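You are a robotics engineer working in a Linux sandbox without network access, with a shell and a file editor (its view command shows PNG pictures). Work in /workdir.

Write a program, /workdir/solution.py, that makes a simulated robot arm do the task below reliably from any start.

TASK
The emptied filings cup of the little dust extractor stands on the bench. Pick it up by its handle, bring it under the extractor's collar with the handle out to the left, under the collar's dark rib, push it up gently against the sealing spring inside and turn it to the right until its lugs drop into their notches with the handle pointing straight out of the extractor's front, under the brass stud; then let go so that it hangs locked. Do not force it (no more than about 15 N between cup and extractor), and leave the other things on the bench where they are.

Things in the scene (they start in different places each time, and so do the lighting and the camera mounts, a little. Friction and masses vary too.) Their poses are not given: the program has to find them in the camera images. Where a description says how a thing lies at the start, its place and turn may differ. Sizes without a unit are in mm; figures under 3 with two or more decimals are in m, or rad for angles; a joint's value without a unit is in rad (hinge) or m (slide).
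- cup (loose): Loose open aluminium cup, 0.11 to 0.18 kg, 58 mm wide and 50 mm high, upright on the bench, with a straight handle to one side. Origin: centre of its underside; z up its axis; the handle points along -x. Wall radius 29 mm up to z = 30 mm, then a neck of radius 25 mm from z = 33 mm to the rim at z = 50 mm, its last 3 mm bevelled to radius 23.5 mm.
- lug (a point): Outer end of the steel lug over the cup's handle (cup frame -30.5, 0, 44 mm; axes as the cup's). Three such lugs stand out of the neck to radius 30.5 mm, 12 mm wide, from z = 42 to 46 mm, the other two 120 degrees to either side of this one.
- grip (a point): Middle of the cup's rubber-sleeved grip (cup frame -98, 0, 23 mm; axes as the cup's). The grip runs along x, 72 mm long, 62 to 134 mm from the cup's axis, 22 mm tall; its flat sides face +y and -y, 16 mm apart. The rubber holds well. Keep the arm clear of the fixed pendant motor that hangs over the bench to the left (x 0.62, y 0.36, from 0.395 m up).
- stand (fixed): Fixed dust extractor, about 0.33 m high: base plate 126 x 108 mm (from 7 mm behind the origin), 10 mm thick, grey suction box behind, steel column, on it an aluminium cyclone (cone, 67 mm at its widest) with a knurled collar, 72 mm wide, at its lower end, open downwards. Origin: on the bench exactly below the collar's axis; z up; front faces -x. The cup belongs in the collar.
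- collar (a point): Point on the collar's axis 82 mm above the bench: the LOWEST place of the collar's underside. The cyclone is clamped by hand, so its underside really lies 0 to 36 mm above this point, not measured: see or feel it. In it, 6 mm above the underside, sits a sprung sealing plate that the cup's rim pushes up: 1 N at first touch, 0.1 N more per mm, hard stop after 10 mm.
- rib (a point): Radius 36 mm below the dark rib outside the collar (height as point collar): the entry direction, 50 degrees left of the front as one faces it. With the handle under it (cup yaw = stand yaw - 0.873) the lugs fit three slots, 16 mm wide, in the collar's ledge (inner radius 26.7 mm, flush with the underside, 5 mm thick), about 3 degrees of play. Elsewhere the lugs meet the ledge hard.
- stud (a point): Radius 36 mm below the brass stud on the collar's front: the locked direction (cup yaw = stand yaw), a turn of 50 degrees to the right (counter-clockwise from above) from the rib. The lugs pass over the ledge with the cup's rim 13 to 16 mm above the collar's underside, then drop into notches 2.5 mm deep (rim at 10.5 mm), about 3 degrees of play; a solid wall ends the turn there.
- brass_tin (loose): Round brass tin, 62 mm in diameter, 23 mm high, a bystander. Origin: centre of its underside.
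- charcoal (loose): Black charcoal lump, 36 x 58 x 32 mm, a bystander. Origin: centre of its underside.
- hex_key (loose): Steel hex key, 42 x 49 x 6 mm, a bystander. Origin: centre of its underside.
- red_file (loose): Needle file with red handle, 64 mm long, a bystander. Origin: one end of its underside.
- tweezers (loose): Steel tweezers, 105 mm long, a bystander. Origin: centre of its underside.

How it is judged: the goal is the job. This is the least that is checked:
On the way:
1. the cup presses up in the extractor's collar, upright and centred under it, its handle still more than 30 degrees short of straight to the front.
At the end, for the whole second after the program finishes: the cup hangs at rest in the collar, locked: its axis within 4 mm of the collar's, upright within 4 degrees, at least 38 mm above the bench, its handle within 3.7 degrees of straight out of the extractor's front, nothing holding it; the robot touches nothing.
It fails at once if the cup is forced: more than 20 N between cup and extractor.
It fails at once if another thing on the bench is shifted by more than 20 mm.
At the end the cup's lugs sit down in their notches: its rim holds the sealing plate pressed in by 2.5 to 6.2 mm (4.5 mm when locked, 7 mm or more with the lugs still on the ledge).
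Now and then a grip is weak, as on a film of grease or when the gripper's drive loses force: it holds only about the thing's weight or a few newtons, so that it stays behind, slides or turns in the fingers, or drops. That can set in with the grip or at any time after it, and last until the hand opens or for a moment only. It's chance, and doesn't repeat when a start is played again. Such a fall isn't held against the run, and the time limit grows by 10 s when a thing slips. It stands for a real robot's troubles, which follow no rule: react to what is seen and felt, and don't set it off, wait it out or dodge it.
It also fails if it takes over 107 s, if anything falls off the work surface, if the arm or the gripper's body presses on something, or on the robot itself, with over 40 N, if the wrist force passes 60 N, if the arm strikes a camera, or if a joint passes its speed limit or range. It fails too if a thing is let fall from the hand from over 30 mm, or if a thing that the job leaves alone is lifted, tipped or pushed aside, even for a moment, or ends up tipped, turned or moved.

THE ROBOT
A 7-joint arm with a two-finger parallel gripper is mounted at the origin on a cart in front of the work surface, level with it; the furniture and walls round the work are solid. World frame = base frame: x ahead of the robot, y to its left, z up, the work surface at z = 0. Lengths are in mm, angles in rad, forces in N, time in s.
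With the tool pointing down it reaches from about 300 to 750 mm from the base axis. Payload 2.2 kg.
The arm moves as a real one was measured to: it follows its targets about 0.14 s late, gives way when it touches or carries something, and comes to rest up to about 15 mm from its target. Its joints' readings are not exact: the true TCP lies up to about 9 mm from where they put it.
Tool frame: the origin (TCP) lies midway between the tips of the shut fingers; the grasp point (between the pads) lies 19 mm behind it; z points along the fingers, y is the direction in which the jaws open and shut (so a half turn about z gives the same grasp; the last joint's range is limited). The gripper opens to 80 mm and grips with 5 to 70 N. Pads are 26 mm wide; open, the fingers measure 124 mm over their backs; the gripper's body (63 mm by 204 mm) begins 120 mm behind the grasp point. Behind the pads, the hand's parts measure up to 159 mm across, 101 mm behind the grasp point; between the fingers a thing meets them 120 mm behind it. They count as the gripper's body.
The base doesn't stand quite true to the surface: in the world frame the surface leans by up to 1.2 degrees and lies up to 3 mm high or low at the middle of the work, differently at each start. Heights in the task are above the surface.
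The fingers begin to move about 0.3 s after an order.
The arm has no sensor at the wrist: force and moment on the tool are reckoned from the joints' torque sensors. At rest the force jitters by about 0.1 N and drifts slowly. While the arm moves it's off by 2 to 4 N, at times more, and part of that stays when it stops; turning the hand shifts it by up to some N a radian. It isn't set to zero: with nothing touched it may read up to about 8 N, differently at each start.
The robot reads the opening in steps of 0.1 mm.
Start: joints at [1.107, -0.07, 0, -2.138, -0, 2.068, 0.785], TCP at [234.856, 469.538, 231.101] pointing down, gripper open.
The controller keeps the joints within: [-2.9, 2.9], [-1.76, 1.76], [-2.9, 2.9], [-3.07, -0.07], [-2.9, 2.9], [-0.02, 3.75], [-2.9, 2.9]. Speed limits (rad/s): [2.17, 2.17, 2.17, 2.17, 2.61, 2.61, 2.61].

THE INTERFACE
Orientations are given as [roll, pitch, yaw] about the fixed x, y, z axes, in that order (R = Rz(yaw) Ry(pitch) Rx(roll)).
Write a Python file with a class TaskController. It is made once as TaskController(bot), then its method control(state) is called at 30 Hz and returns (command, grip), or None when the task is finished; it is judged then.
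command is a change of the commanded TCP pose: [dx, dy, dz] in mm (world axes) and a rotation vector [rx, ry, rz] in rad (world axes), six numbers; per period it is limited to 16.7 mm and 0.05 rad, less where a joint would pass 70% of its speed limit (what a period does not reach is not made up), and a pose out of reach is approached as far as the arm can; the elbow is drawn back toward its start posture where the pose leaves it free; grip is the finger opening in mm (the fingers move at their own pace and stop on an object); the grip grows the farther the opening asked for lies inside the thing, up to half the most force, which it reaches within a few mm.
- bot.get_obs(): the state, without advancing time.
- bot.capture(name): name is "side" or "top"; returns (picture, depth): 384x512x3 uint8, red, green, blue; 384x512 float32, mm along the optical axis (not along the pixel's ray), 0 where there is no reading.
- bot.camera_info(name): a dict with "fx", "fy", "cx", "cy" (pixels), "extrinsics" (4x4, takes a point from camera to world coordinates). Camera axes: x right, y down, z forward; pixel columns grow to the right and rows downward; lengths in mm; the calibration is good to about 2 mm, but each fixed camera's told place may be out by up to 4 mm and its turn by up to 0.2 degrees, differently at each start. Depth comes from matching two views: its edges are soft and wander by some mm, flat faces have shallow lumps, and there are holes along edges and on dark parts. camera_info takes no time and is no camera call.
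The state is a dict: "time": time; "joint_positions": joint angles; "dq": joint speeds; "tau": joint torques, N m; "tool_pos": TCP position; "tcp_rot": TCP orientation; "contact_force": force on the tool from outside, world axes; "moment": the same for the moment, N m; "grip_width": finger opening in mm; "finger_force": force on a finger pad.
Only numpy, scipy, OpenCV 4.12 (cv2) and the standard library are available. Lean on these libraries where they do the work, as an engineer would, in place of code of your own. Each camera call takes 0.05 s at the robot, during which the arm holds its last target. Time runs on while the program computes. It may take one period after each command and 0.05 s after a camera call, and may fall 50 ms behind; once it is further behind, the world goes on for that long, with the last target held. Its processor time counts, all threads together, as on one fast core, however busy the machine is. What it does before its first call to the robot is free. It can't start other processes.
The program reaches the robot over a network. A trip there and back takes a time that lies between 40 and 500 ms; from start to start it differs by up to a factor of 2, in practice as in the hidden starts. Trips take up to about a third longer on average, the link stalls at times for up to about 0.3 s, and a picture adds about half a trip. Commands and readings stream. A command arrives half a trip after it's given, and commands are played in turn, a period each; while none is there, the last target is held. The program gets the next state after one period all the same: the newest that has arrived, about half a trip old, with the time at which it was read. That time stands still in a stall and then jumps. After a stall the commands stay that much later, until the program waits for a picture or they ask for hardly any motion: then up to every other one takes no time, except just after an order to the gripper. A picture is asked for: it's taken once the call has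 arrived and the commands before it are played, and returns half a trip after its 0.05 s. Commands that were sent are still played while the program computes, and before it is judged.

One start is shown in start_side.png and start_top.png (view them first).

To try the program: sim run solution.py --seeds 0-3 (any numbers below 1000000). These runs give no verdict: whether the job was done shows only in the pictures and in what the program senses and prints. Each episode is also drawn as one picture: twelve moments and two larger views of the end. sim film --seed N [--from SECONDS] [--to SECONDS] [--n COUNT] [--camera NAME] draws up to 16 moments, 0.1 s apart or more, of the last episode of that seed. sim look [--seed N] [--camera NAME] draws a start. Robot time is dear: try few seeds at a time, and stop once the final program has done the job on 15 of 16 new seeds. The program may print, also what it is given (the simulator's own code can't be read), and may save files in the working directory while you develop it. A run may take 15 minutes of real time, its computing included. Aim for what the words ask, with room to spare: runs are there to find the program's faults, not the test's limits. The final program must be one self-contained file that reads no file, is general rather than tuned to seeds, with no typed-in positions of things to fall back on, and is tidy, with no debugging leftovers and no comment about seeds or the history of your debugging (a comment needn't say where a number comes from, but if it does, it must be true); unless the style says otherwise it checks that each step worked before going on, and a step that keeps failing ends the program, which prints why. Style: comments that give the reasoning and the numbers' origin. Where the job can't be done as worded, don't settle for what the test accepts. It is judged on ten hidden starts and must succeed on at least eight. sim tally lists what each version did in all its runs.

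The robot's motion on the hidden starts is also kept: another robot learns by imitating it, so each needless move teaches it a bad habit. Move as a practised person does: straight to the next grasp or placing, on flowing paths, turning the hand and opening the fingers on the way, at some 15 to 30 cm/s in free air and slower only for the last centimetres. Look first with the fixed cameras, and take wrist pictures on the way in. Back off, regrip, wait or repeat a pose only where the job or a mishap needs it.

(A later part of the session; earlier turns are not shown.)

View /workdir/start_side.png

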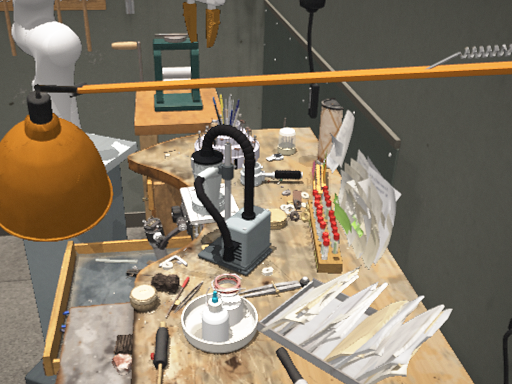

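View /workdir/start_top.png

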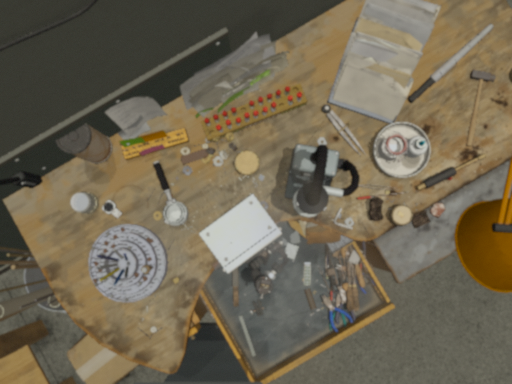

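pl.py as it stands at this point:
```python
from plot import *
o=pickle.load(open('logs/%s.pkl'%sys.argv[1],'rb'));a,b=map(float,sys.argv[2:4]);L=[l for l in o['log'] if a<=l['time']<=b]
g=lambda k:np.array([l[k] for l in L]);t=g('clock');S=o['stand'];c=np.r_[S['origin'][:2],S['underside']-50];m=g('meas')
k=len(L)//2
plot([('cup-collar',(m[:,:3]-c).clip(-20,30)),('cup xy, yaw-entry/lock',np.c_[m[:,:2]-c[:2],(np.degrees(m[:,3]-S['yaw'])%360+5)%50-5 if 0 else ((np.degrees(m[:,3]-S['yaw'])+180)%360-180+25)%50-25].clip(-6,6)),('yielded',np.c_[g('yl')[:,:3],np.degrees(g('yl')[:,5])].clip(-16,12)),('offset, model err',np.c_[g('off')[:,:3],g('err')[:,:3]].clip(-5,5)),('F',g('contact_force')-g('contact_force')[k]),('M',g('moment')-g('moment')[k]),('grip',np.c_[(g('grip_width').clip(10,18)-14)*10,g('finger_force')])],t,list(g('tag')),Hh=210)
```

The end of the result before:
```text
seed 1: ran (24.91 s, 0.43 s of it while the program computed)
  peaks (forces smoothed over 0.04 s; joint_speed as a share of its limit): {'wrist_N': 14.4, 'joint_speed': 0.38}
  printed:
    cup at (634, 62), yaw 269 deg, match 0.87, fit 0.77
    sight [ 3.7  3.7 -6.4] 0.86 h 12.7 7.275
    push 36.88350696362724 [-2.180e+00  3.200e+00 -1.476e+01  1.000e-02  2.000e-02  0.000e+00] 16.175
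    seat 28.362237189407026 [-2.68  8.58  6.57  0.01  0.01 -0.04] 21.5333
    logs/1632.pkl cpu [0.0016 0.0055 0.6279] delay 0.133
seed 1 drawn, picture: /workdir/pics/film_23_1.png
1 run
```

```bash
cd /workdir; python3 pl.py 1632 0 30
```

View /workdir/p.png

View /workdir/pics/film_23_1.png

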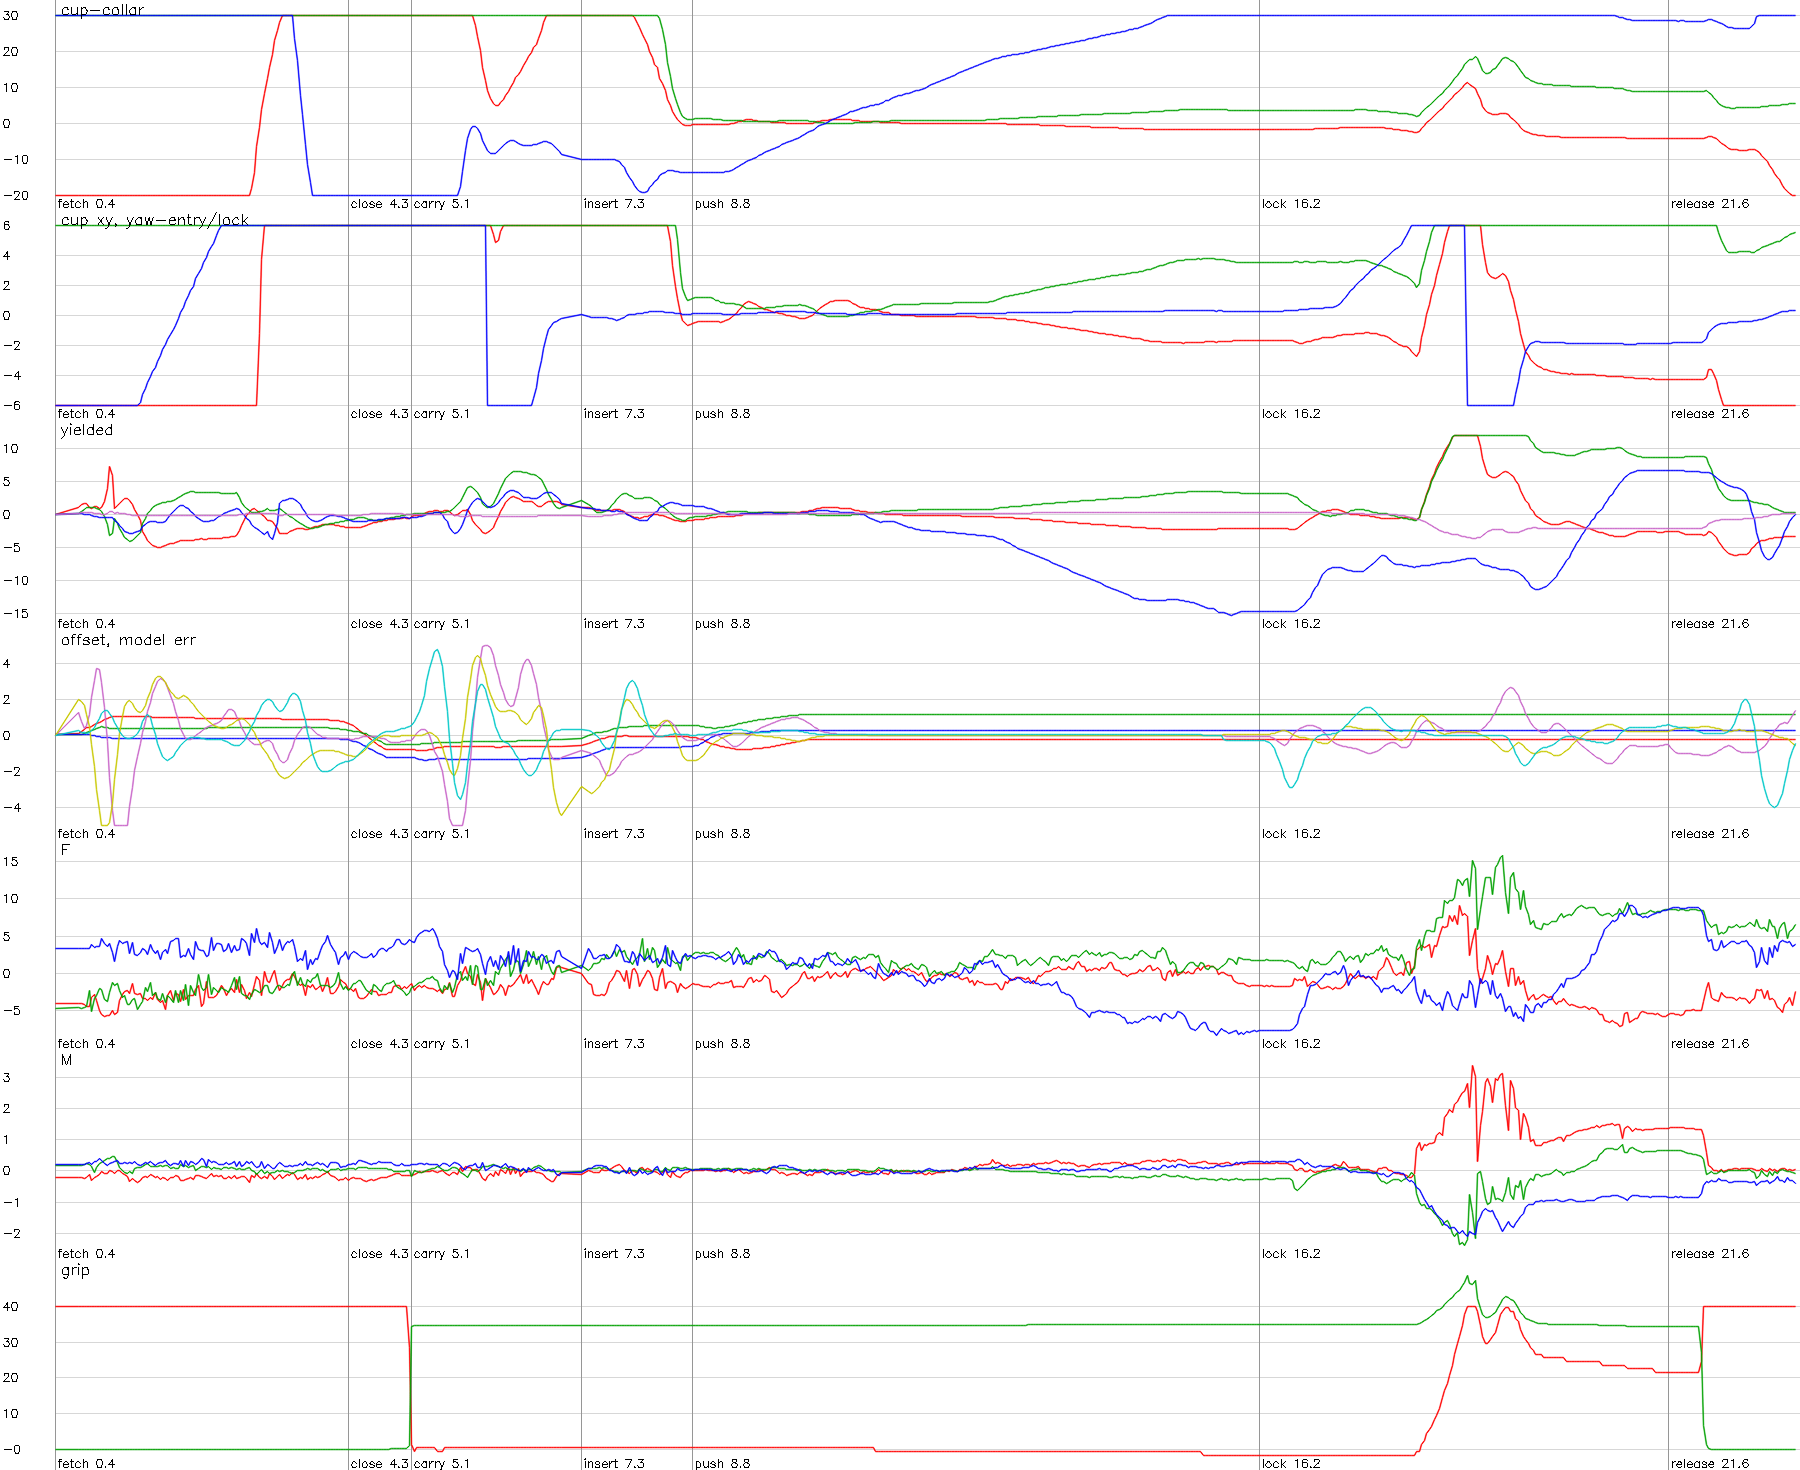

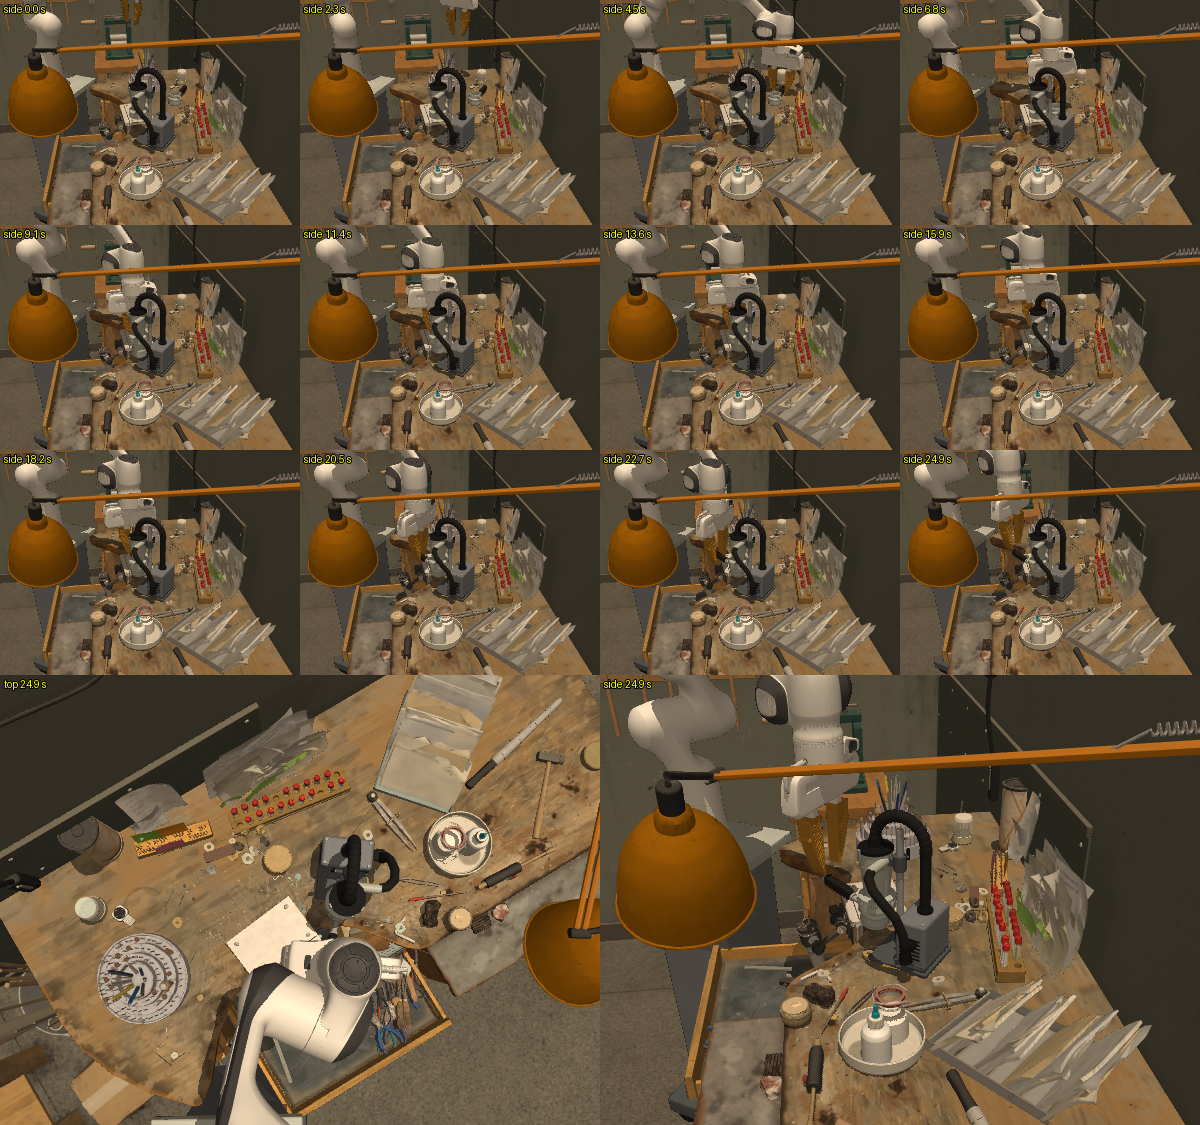

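```bash
cd /workdir; cat > pr.py <<'E'
import pickle,sys,numpy as np
np.set_printoptions(suppress=True,precision=2,linewidth=190)
o=pickle.load(open('logs/%s.pkl'%sys.argv[1],'rb'));a,b=map(float,sys.argv[2:4]);L=[l for l in o['log'] if a<=l['time']<=b];S=o['stand'];c=np.r_[S['origin'][:2],S['underside']-50]
for l in L[::int(sys.argv[4])]:print('%.2f %-7s'%(l['time'],l['tag']),(l['meas'][:3]-c).round(1),'%.1f'%((np.degrees(l['meas'][3]-S['yaw'])+180)%360-180),'ref %.1f'%(l['pose'][2]-c[2]),l['yl'][:3].round(1),np.degrees(l['yl'][3:]).round(1),l['contact_force'].round(1),l['moment'].round(2),'%.2f %.2f'%(l['grip_width'],l['finger_force']))
E
python3 pr.py 1632 9.5 18 4
```

```text
9.50 push    [  0.9   0.4 -10.1] -49.9 ref -8.5 [0.2 0.3 0.2] [ 0. -0. -0.] [ 3.   3.4 -1.9] [ 0.08 -0.11 -0.33] 14.04 34.68
9.64 push    [ 0.5  0.4 -8.7] -49.9 ref -7.2 [0.2 0.3 0.2] [ 0. -0. -0.] [ 2.6  4.3 -1.3] [ 0.15 -0.09 -0.32] 14.04 34.68
9.78 push    [ 0.2  0.5 -7.3] -49.8 ref -5.8 [0.3 0.2 0.2] [ 0.  -0.1 -0. ] [ 1.2  4.4 -0.9] [ 0.17 -0.04 -0.21] 14.04 34.68
9.91 push    [ 0.1  0.6 -6.1] -49.8 ref -4.5 [0.3 0.2 0.2] [ 0.  -0.1 -0. ] [ 0.4  4.2 -2.2] [ 0.06 -0.06 -0.15] 14.04 34.68
10.04 push    [-0.1  0.7 -4.9] -49.8 ref -3.2 [0.3 0.2 0.1] [ 0.  -0.1  0.1] [ 1.8  3.3 -2.3] [ 0.04 -0.08 -0.23] 14.04 34.68
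10.18 push    [-0.2  0.7 -3.5] -49.8 ref -1.8 [0.3 0.1 0.2] [ 0.  -0.1  0.1] [ 3.6  3.3 -1.8] [ 0.09 -0.13 -0.37] 14.04 34.68
10.30 push    [-0.   0.4 -2. ] -49.8 ref -0.5 [ 0.6 -0.1  0.4] [ 0.  -0.1  0.1] [ 3.2  3.5 -3.1] [-0.01 -0.15 -0.35] 14.04 34.68
10.44 push    [ 0.6  0.  -0.3] -49.9 ref 0.8 [ 1.  -0.2  0.5] [-0.  -0.1  0.1] [ 3.2  3.8 -1.4] [ 0.11 -0.11 -0.35] 14.04 34.68
10.57 push    [ 0.9 -0.1  0.9] -49.9 ref 2.2 [ 1.  -0.3  0.4] [-0.  -0.1  0.1] [ 3.3  4.7 -2.2] [ 0.08 -0.13 -0.38] 14.04 34.68
10.71 push    [ 1.  -0.1  2.1] -49.9 ref 3.5 [ 0.9 -0.2  0.3] [-0.  -0.1  0.1] [ 3.3  3.9 -2.7] [ 0.03 -0.14 -0.36] 14.04 34.68
10.84 push    [ 0.8 -0.   3.3] -49.9 ref 4.8 [ 0.7 -0.1  0.2] [ 0.  -0.   0.1] [ 4.1  4.3 -2.4] [ 0.11 -0.11 -0.46] 14.04 34.68
10.97 push    [0.5 0.2 4.2] -49.9 ref 6.2 [ 0.4  0.1 -0.1] [0.  0.  0.1] [ 3.9  4.4 -3.2] [ 0.09 -0.13 -0.41] 14.04 34.69
11.11 push    [0.4 0.3 4.9] -49.9 ref 7.5 [ 0.3  0.2 -0.8] [0.1 0.1 0.1] [ 4.2  4.7 -4.4] [ 0.04 -0.17 -0.42] 14.04 34.72
11.24 push    [0.2 0.5 5.8] -49.9 ref 8.8 [ 0.1  0.4 -1.2] [0.1 0.1 0.1] [ 2.7  3.1 -3.8] [ 0.04 -0.08 -0.31] 13.94 34.72
11.38 push    [0.  0.7 7.1] -49.9 ref 10.2 [-0.1  0.6 -1.1] [0.1 0.1 0.1] [ 4.2  3.7 -4.1] [ 0.08 -0.15 -0.41] 13.94 34.74
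11.51 push    [-0.   0.7  7.9] -50.0 ref 11.5 [-0.1  0.6 -1.7] [0.1 0.1 0.1] [ 4.4  3.  -3.7] [ 0.12 -0.16 -0.41] 13.94 34.74
11.64 push    [-0.1  0.7  8.7] -50.0 ref 12.8 [-0.2  0.6 -2.2] [0.1 0.2 0.1] [ 3.8  3.2 -4.1] [ 0.11 -0.14 -0.38] 13.94 34.74
11.78 push    [-0.1  0.8  9.7] -50.0 ref 14.2 [-0.2  0.7 -2.5] [0.1 0.2 0.1] [ 2.9  3.4 -5.6] [-0.   -0.16 -0.3 ] 13.94 34.76
11.91 push    [-0.1  0.8 10.9] -50.0 ref 15.5 [-0.2  0.7 -2.6] [0.1 0.2 0.1] [ 3.3  2.7 -5.1] [ 0.04 -0.15 -0.32] 13.94 34.76
12.03 push    [-0.1  0.8 12. ] -49.9 ref 16.8 [-0.2  0.7 -2.7] [0.1 0.2 0.1] [ 3.5  2.  -4.5] [ 0.07 -0.15 -0.29] 13.94 34.76
12.16 push    [-0.1  0.8 13.2] -49.9 ref 18.2 [-0.3  0.7 -2.8] [0.1 0.2 0.1] [ 3.7  2.5 -4.4] [ 0.12 -0.14 -0.33] 13.94 34.78
12.31 push    [-0.1  0.8 14.5] -49.9 ref 19.5 [-0.3  0.7 -3. ] [0.1 0.2 0.1] [ 2.9  3.3 -3. ] [ 0.23 -0.1  -0.28] 13.94 34.78
12.43 push    [-0.1  0.8 15.6] -49.9 ref 20.8 [-0.3  0.7 -3.1] [0.1 0.2 0.1] [ 2.   2.7 -2.5] [ 0.27 -0.06 -0.19] 13.94 34.78
12.57 push    [-0.1  0.8 16.8] -49.9 ref 22.2 [-0.3  0.7 -3.3] [0.1 0.2 0.1] [ 2.2  4.5 -2.3] [ 0.33 -0.07 -0.23] 13.94 34.78
12.71 push    [-0.2  1.  17.9] -49.9 ref 23.5 [-0.4  0.8 -3.5] [0.2 0.3 0.1] [ 2.3  4.8 -3.1] [ 0.35 -0.11 -0.22] 13.94 34.81
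12.83 push    [-0.3  1.2 18.5] -49.9 ref 24.8 [-0.5  1.  -4.1] [0.2 0.3 0.1] [ 2.6  4.2 -4. ] [ 0.3  -0.13 -0.22] 13.94 34.85
12.97 push    [-0.3  1.3 19. ] -49.9 ref 26.2 [-0.6  1.2 -4.9] [0.2 0.3 0.2] [ 3.1  4.3 -4.6] [ 0.31 -0.17 -0.25] 13.94 34.86
13.10 push    [-0.4  1.5 19.5] -49.8 ref 27.5 [-0.7  1.3 -5.6] [0.2 0.4 0.2] [ 2.8  4.1 -5. ] [ 0.32 -0.17 -0.23] 13.94 34.87
13.23 push    [-0.5  1.6 20.1] -49.8 ref 28.8 [-0.8  1.4 -6.3] [0.3 0.4 0.2] [ 2.5  3.8 -5.2] [ 0.34 -0.17 -0.17] 13.94 34.88
13.38 push    [-0.6  1.8 20.8] -49.8 ref 30.2 [-0.9  1.6 -6.9] [0.3 0.4 0.2] [ 3.8  3.8 -5.3] [ 0.38 -0.21 -0.28] 13.94 34.89
13.51 push    [-0.7  1.9 21.4] -49.8 ref 31.5 [-1.1  1.7 -7.6] [0.3 0.5 0.2] [ 4.2  4.5 -4.9] [ 0.47 -0.22 -0.31] 13.94 34.90
13.63 push    [-0.9  2.1 22. ] -49.8 ref 32.8 [-1.2  1.8 -8.2] [0.3 0.5 0.2] [ 4.2  3.9 -6.6] [ 0.36 -0.25 -0.29] 13.94 34.90
13.78 push    [-1.   2.2 22.6] -49.8 ref 34.2 [-1.3  2.  -8.9] [0.3 0.6 0.2] [ 4.9  4.7 -8.3] [ 0.29 -0.31 -0.34] 13.94 34.90
13.90 push    [-1.1  2.3 23.2] -49.8 ref 35.5 [-1.4  2.1 -9.5] [0.4 0.6 0.2] [ 3.9  5.3 -9.1] [ 0.27 -0.32 -0.26] 13.94 34.90
14.04 push    [-1.2  2.4 23.9] -49.8 ref 36.8 [ -1.5   2.2 -10.2] [0.4 0.6 0.2] [ 4.3  4.6 -8.9] [ 0.33 -0.33 -0.28] 13.94 34.90
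14.18 push    [-1.3  2.5 24.5] -49.8 ref 38.2 [ -1.7   2.3 -10.9] [0.4 0.7 0.2] [ 4.4  4.8 -8.9] [ 0.38 -0.33 -0.27] 13.94 34.91
14.31 push    [-1.4  2.7 25.1] -49.8 ref 39.5 [ -1.8   2.4 -11.6] [0.4 0.7 0.2] [ 4.   4.6 -9.3] [ 0.39 -0.33 -0.23] 13.94 34.90
14.44 push    [-1.5  2.7 25.7] -49.8 ref 40.8 [ -1.9   2.5 -12.2] [0.5 0.8 0.2] [  3.2   4.3 -10.4] [ 0.33 -0.35 -0.15] 13.94 34.91
14.57 push    [-1.6  2.8 26.3] -49.8 ref 42.2 [ -2.    2.6 -12.8] [0.5 0.8 0.2] [  3.7   4.6 -10.3] [ 0.36 -0.35 -0.21] 13.94 34.92
14.71 push    [-1.7  3.  27.4] -49.8 ref 43.5 [ -2.1   2.7 -13. ] [0.5 0.8 0.3] [ 4.5  4.8 -9.6] [ 0.45 -0.35 -0.27] 13.94 34.92
14.84 push    [-1.8  3.2 28.7] -49.7 ref 44.8 [ -2.2   2.9 -13.1] [0.5 0.8 0.3] [ 4.3  5.2 -9.7] [ 0.45 -0.31 -0.27] 13.94 34.94
14.97 push    [-1.8  3.4 30.1] -49.7 ref 46.2 [ -2.3   3.1 -13. ] [0.5 0.9 0.3] [ 3.7  4.5 -9.5] [ 0.48 -0.3  -0.2 ] 13.94 34.95
15.10 push    [-1.9  3.6 31.3] -49.7 ref 47.5 [ -2.3   3.3 -13. ] [0.6 0.9 0.3] [ 3.3  2.4 -9. ] [ 0.48 -0.28 -0.11] 13.94 34.96
15.24 push    [-1.8  3.7 32.4] -49.7 ref 48.8 [ -2.3   3.4 -13.3] [0.6 0.9 0.3] [  3.9   3.6 -10.6] [ 0.37 -0.36 -0.21] 13.94 34.97
15.38 push    [-1.8  3.7 33.3] -49.7 ref 50.2 [ -2.3   3.4 -13.7] [0.6 0.9 0.3] [  4.3   3.2 -11. ] [ 0.41 -0.42 -0.21] 13.94 34.97
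15.51 push    [-1.8  3.8 34.1] -49.7 ref 51.5 [ -2.2   3.4 -14.3] [0.6 0.9 0.3] [  4.7   2.8 -11.3] [ 0.36 -0.43 -0.23] 13.84 34.98
15.64 push    [-1.8  3.7 34.8] -49.7 ref 52.8 [ -2.2   3.4 -14.9] [0.6 0.9 0.3] [  3.5   2.8 -11.7] [ 0.32 -0.41 -0.14] 13.84 34.98
15.77 push    [-1.8  3.6 35.8] -49.7 ref 52.8 [ -2.2   3.3 -15.1] [0.6 0.9 0.3] [  3.4   4.3 -11.9] [ 0.39 -0.44 -0.13] 13.84 34.99
15.91 push    [-1.7  3.5 36.8] -49.7 ref 52.8 [ -2.2   3.2 -14.8] [0.6 0.9 0.3] [  2.2   4.3 -12. ] [ 0.32 -0.42 -0.07] 13.84 34.99
16.04 push    [-1.7  3.5 36.9] -49.7 ref 52.8 [ -2.2   3.2 -14.8] [0.6 0.9 0.3] [  1.9   4.1 -11.7] [ 0.37 -0.41 -0.02] 13.84 34.99
16.18 lock    [-1.7  3.5 36.9] -49.7 ref 52.8 [ -2.2   3.2 -14.8] [0.6 0.9 0.3] [  2.    3.9 -11.5] [ 0.37 -0.41 -0.03] 13.84 34.99
16.31 lock    [-1.7  3.5 36.9] -49.7 ref 52.6 [ -2.2   3.2 -14.8] [0.6 0.9 0.3] [  1.9   4.  -11.5] [ 0.37 -0.41 -0.04] 13.84 34.99
16.44 lock    [-1.7  3.5 36.9] -49.7 ref 51.2 [ -2.2   3.2 -14.8] [0.6 0.9 0.3] [  1.9   3.9 -11.5] [ 0.38 -0.4  -0.03] 13.84 34.99
16.57 lock    [-1.7  3.5 36.9] -49.7 ref 48.8 [ -2.3   3.  -14.8] [0.6 0.9 0.3] [  1.8   3.8 -11.5] [ 0.33 -0.38 -0.03] 13.84 34.99
16.71 lock    [-1.9  3.5 36.6] -49.7 ref 46.4 [ -1.9   2.1 -14.3] [0.5 0.8 0.3] [ 2.8  2.9 -9.3] [ 0.19 -0.71  0.04] 13.84 34.99
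16.84 lock    [-1.7  3.5 35.4] -49.6 ref 44.3 [ -0.7   1.  -12.6] [0.4 0.6 0.3] [ 2.3  4.  -5.5] [ 0.18 -0.35 -0.13] 13.84 34.98
16.98 lock    [-1.6  3.6 34.8] -49.6 ref 43.4 [ 0.2  0.2 -9.7] [0.2 0.5 0.2] [ 1.6  3.4 -4.6] [ 0.11 -0.19 -0.16] 13.84 34.98
17.11 lock    [-1.5  3.5 34.6] -49.5 ref 43.4 [ 0.6 -0.3 -8.2] [0.2 0.5 0.2] [ 1.8  3.9 -4. ] [ 0.23 -0.13 -0.19] 13.84 34.98
17.23 lock    [-1.3  3.5 34.5] -49.2 ref 43.4 [ 0.6 -0.  -8.1] [0.2 0.5 0.1] [ 1.6  5.2 -3.7] [ 0.27 -0.03 -0.27] 13.84 34.98
17.38 lock    [-1.3  3.6 33.7] -48.4 ref 43.4 [-0.   0.5 -8.6] [0.3 0.6 0.1] [ 3.5  4.5 -4.8] [ 0.24 -0.14 -0.37] 13.84 34.99
17.51 lock    [-1.2  3.6 33. ] -47.7 ref 43.4 [-0.1  0.7 -8.7] [0.3 0.6 0.1] [ 3.2  3.8 -4.2] [ 0.18 -0.12 -0.36] 13.84 34.99
17.64 lock    [-1.2  3.5 33.4] -47.1 ref 43.4 [-0.3  0.4 -7.8] [ 0.2  0.5 -0. ] [ 2.9  4.9 -4.4] [ 0.13 -0.18 -0.37] 13.84 34.99
17.77 lock    [-1.4  3.3 34.9] -46.4 ref 43.4 [-0.6  0.1 -6.3] [ 0.2  0.4 -0. ] [ 4.3  5.9 -6.3] [ 0.21 -0.47 -0.42] 13.84 34.99
17.91 lock    [-1.6  3.  34.7] -45.9 ref 43.4 [-0.6 -0.1 -7.2] [ 0.2  0.3 -0.1] [ 4.4  4.6 -5.5] [ 0.13 -0.45 -0.43] 13.84 34.99
```

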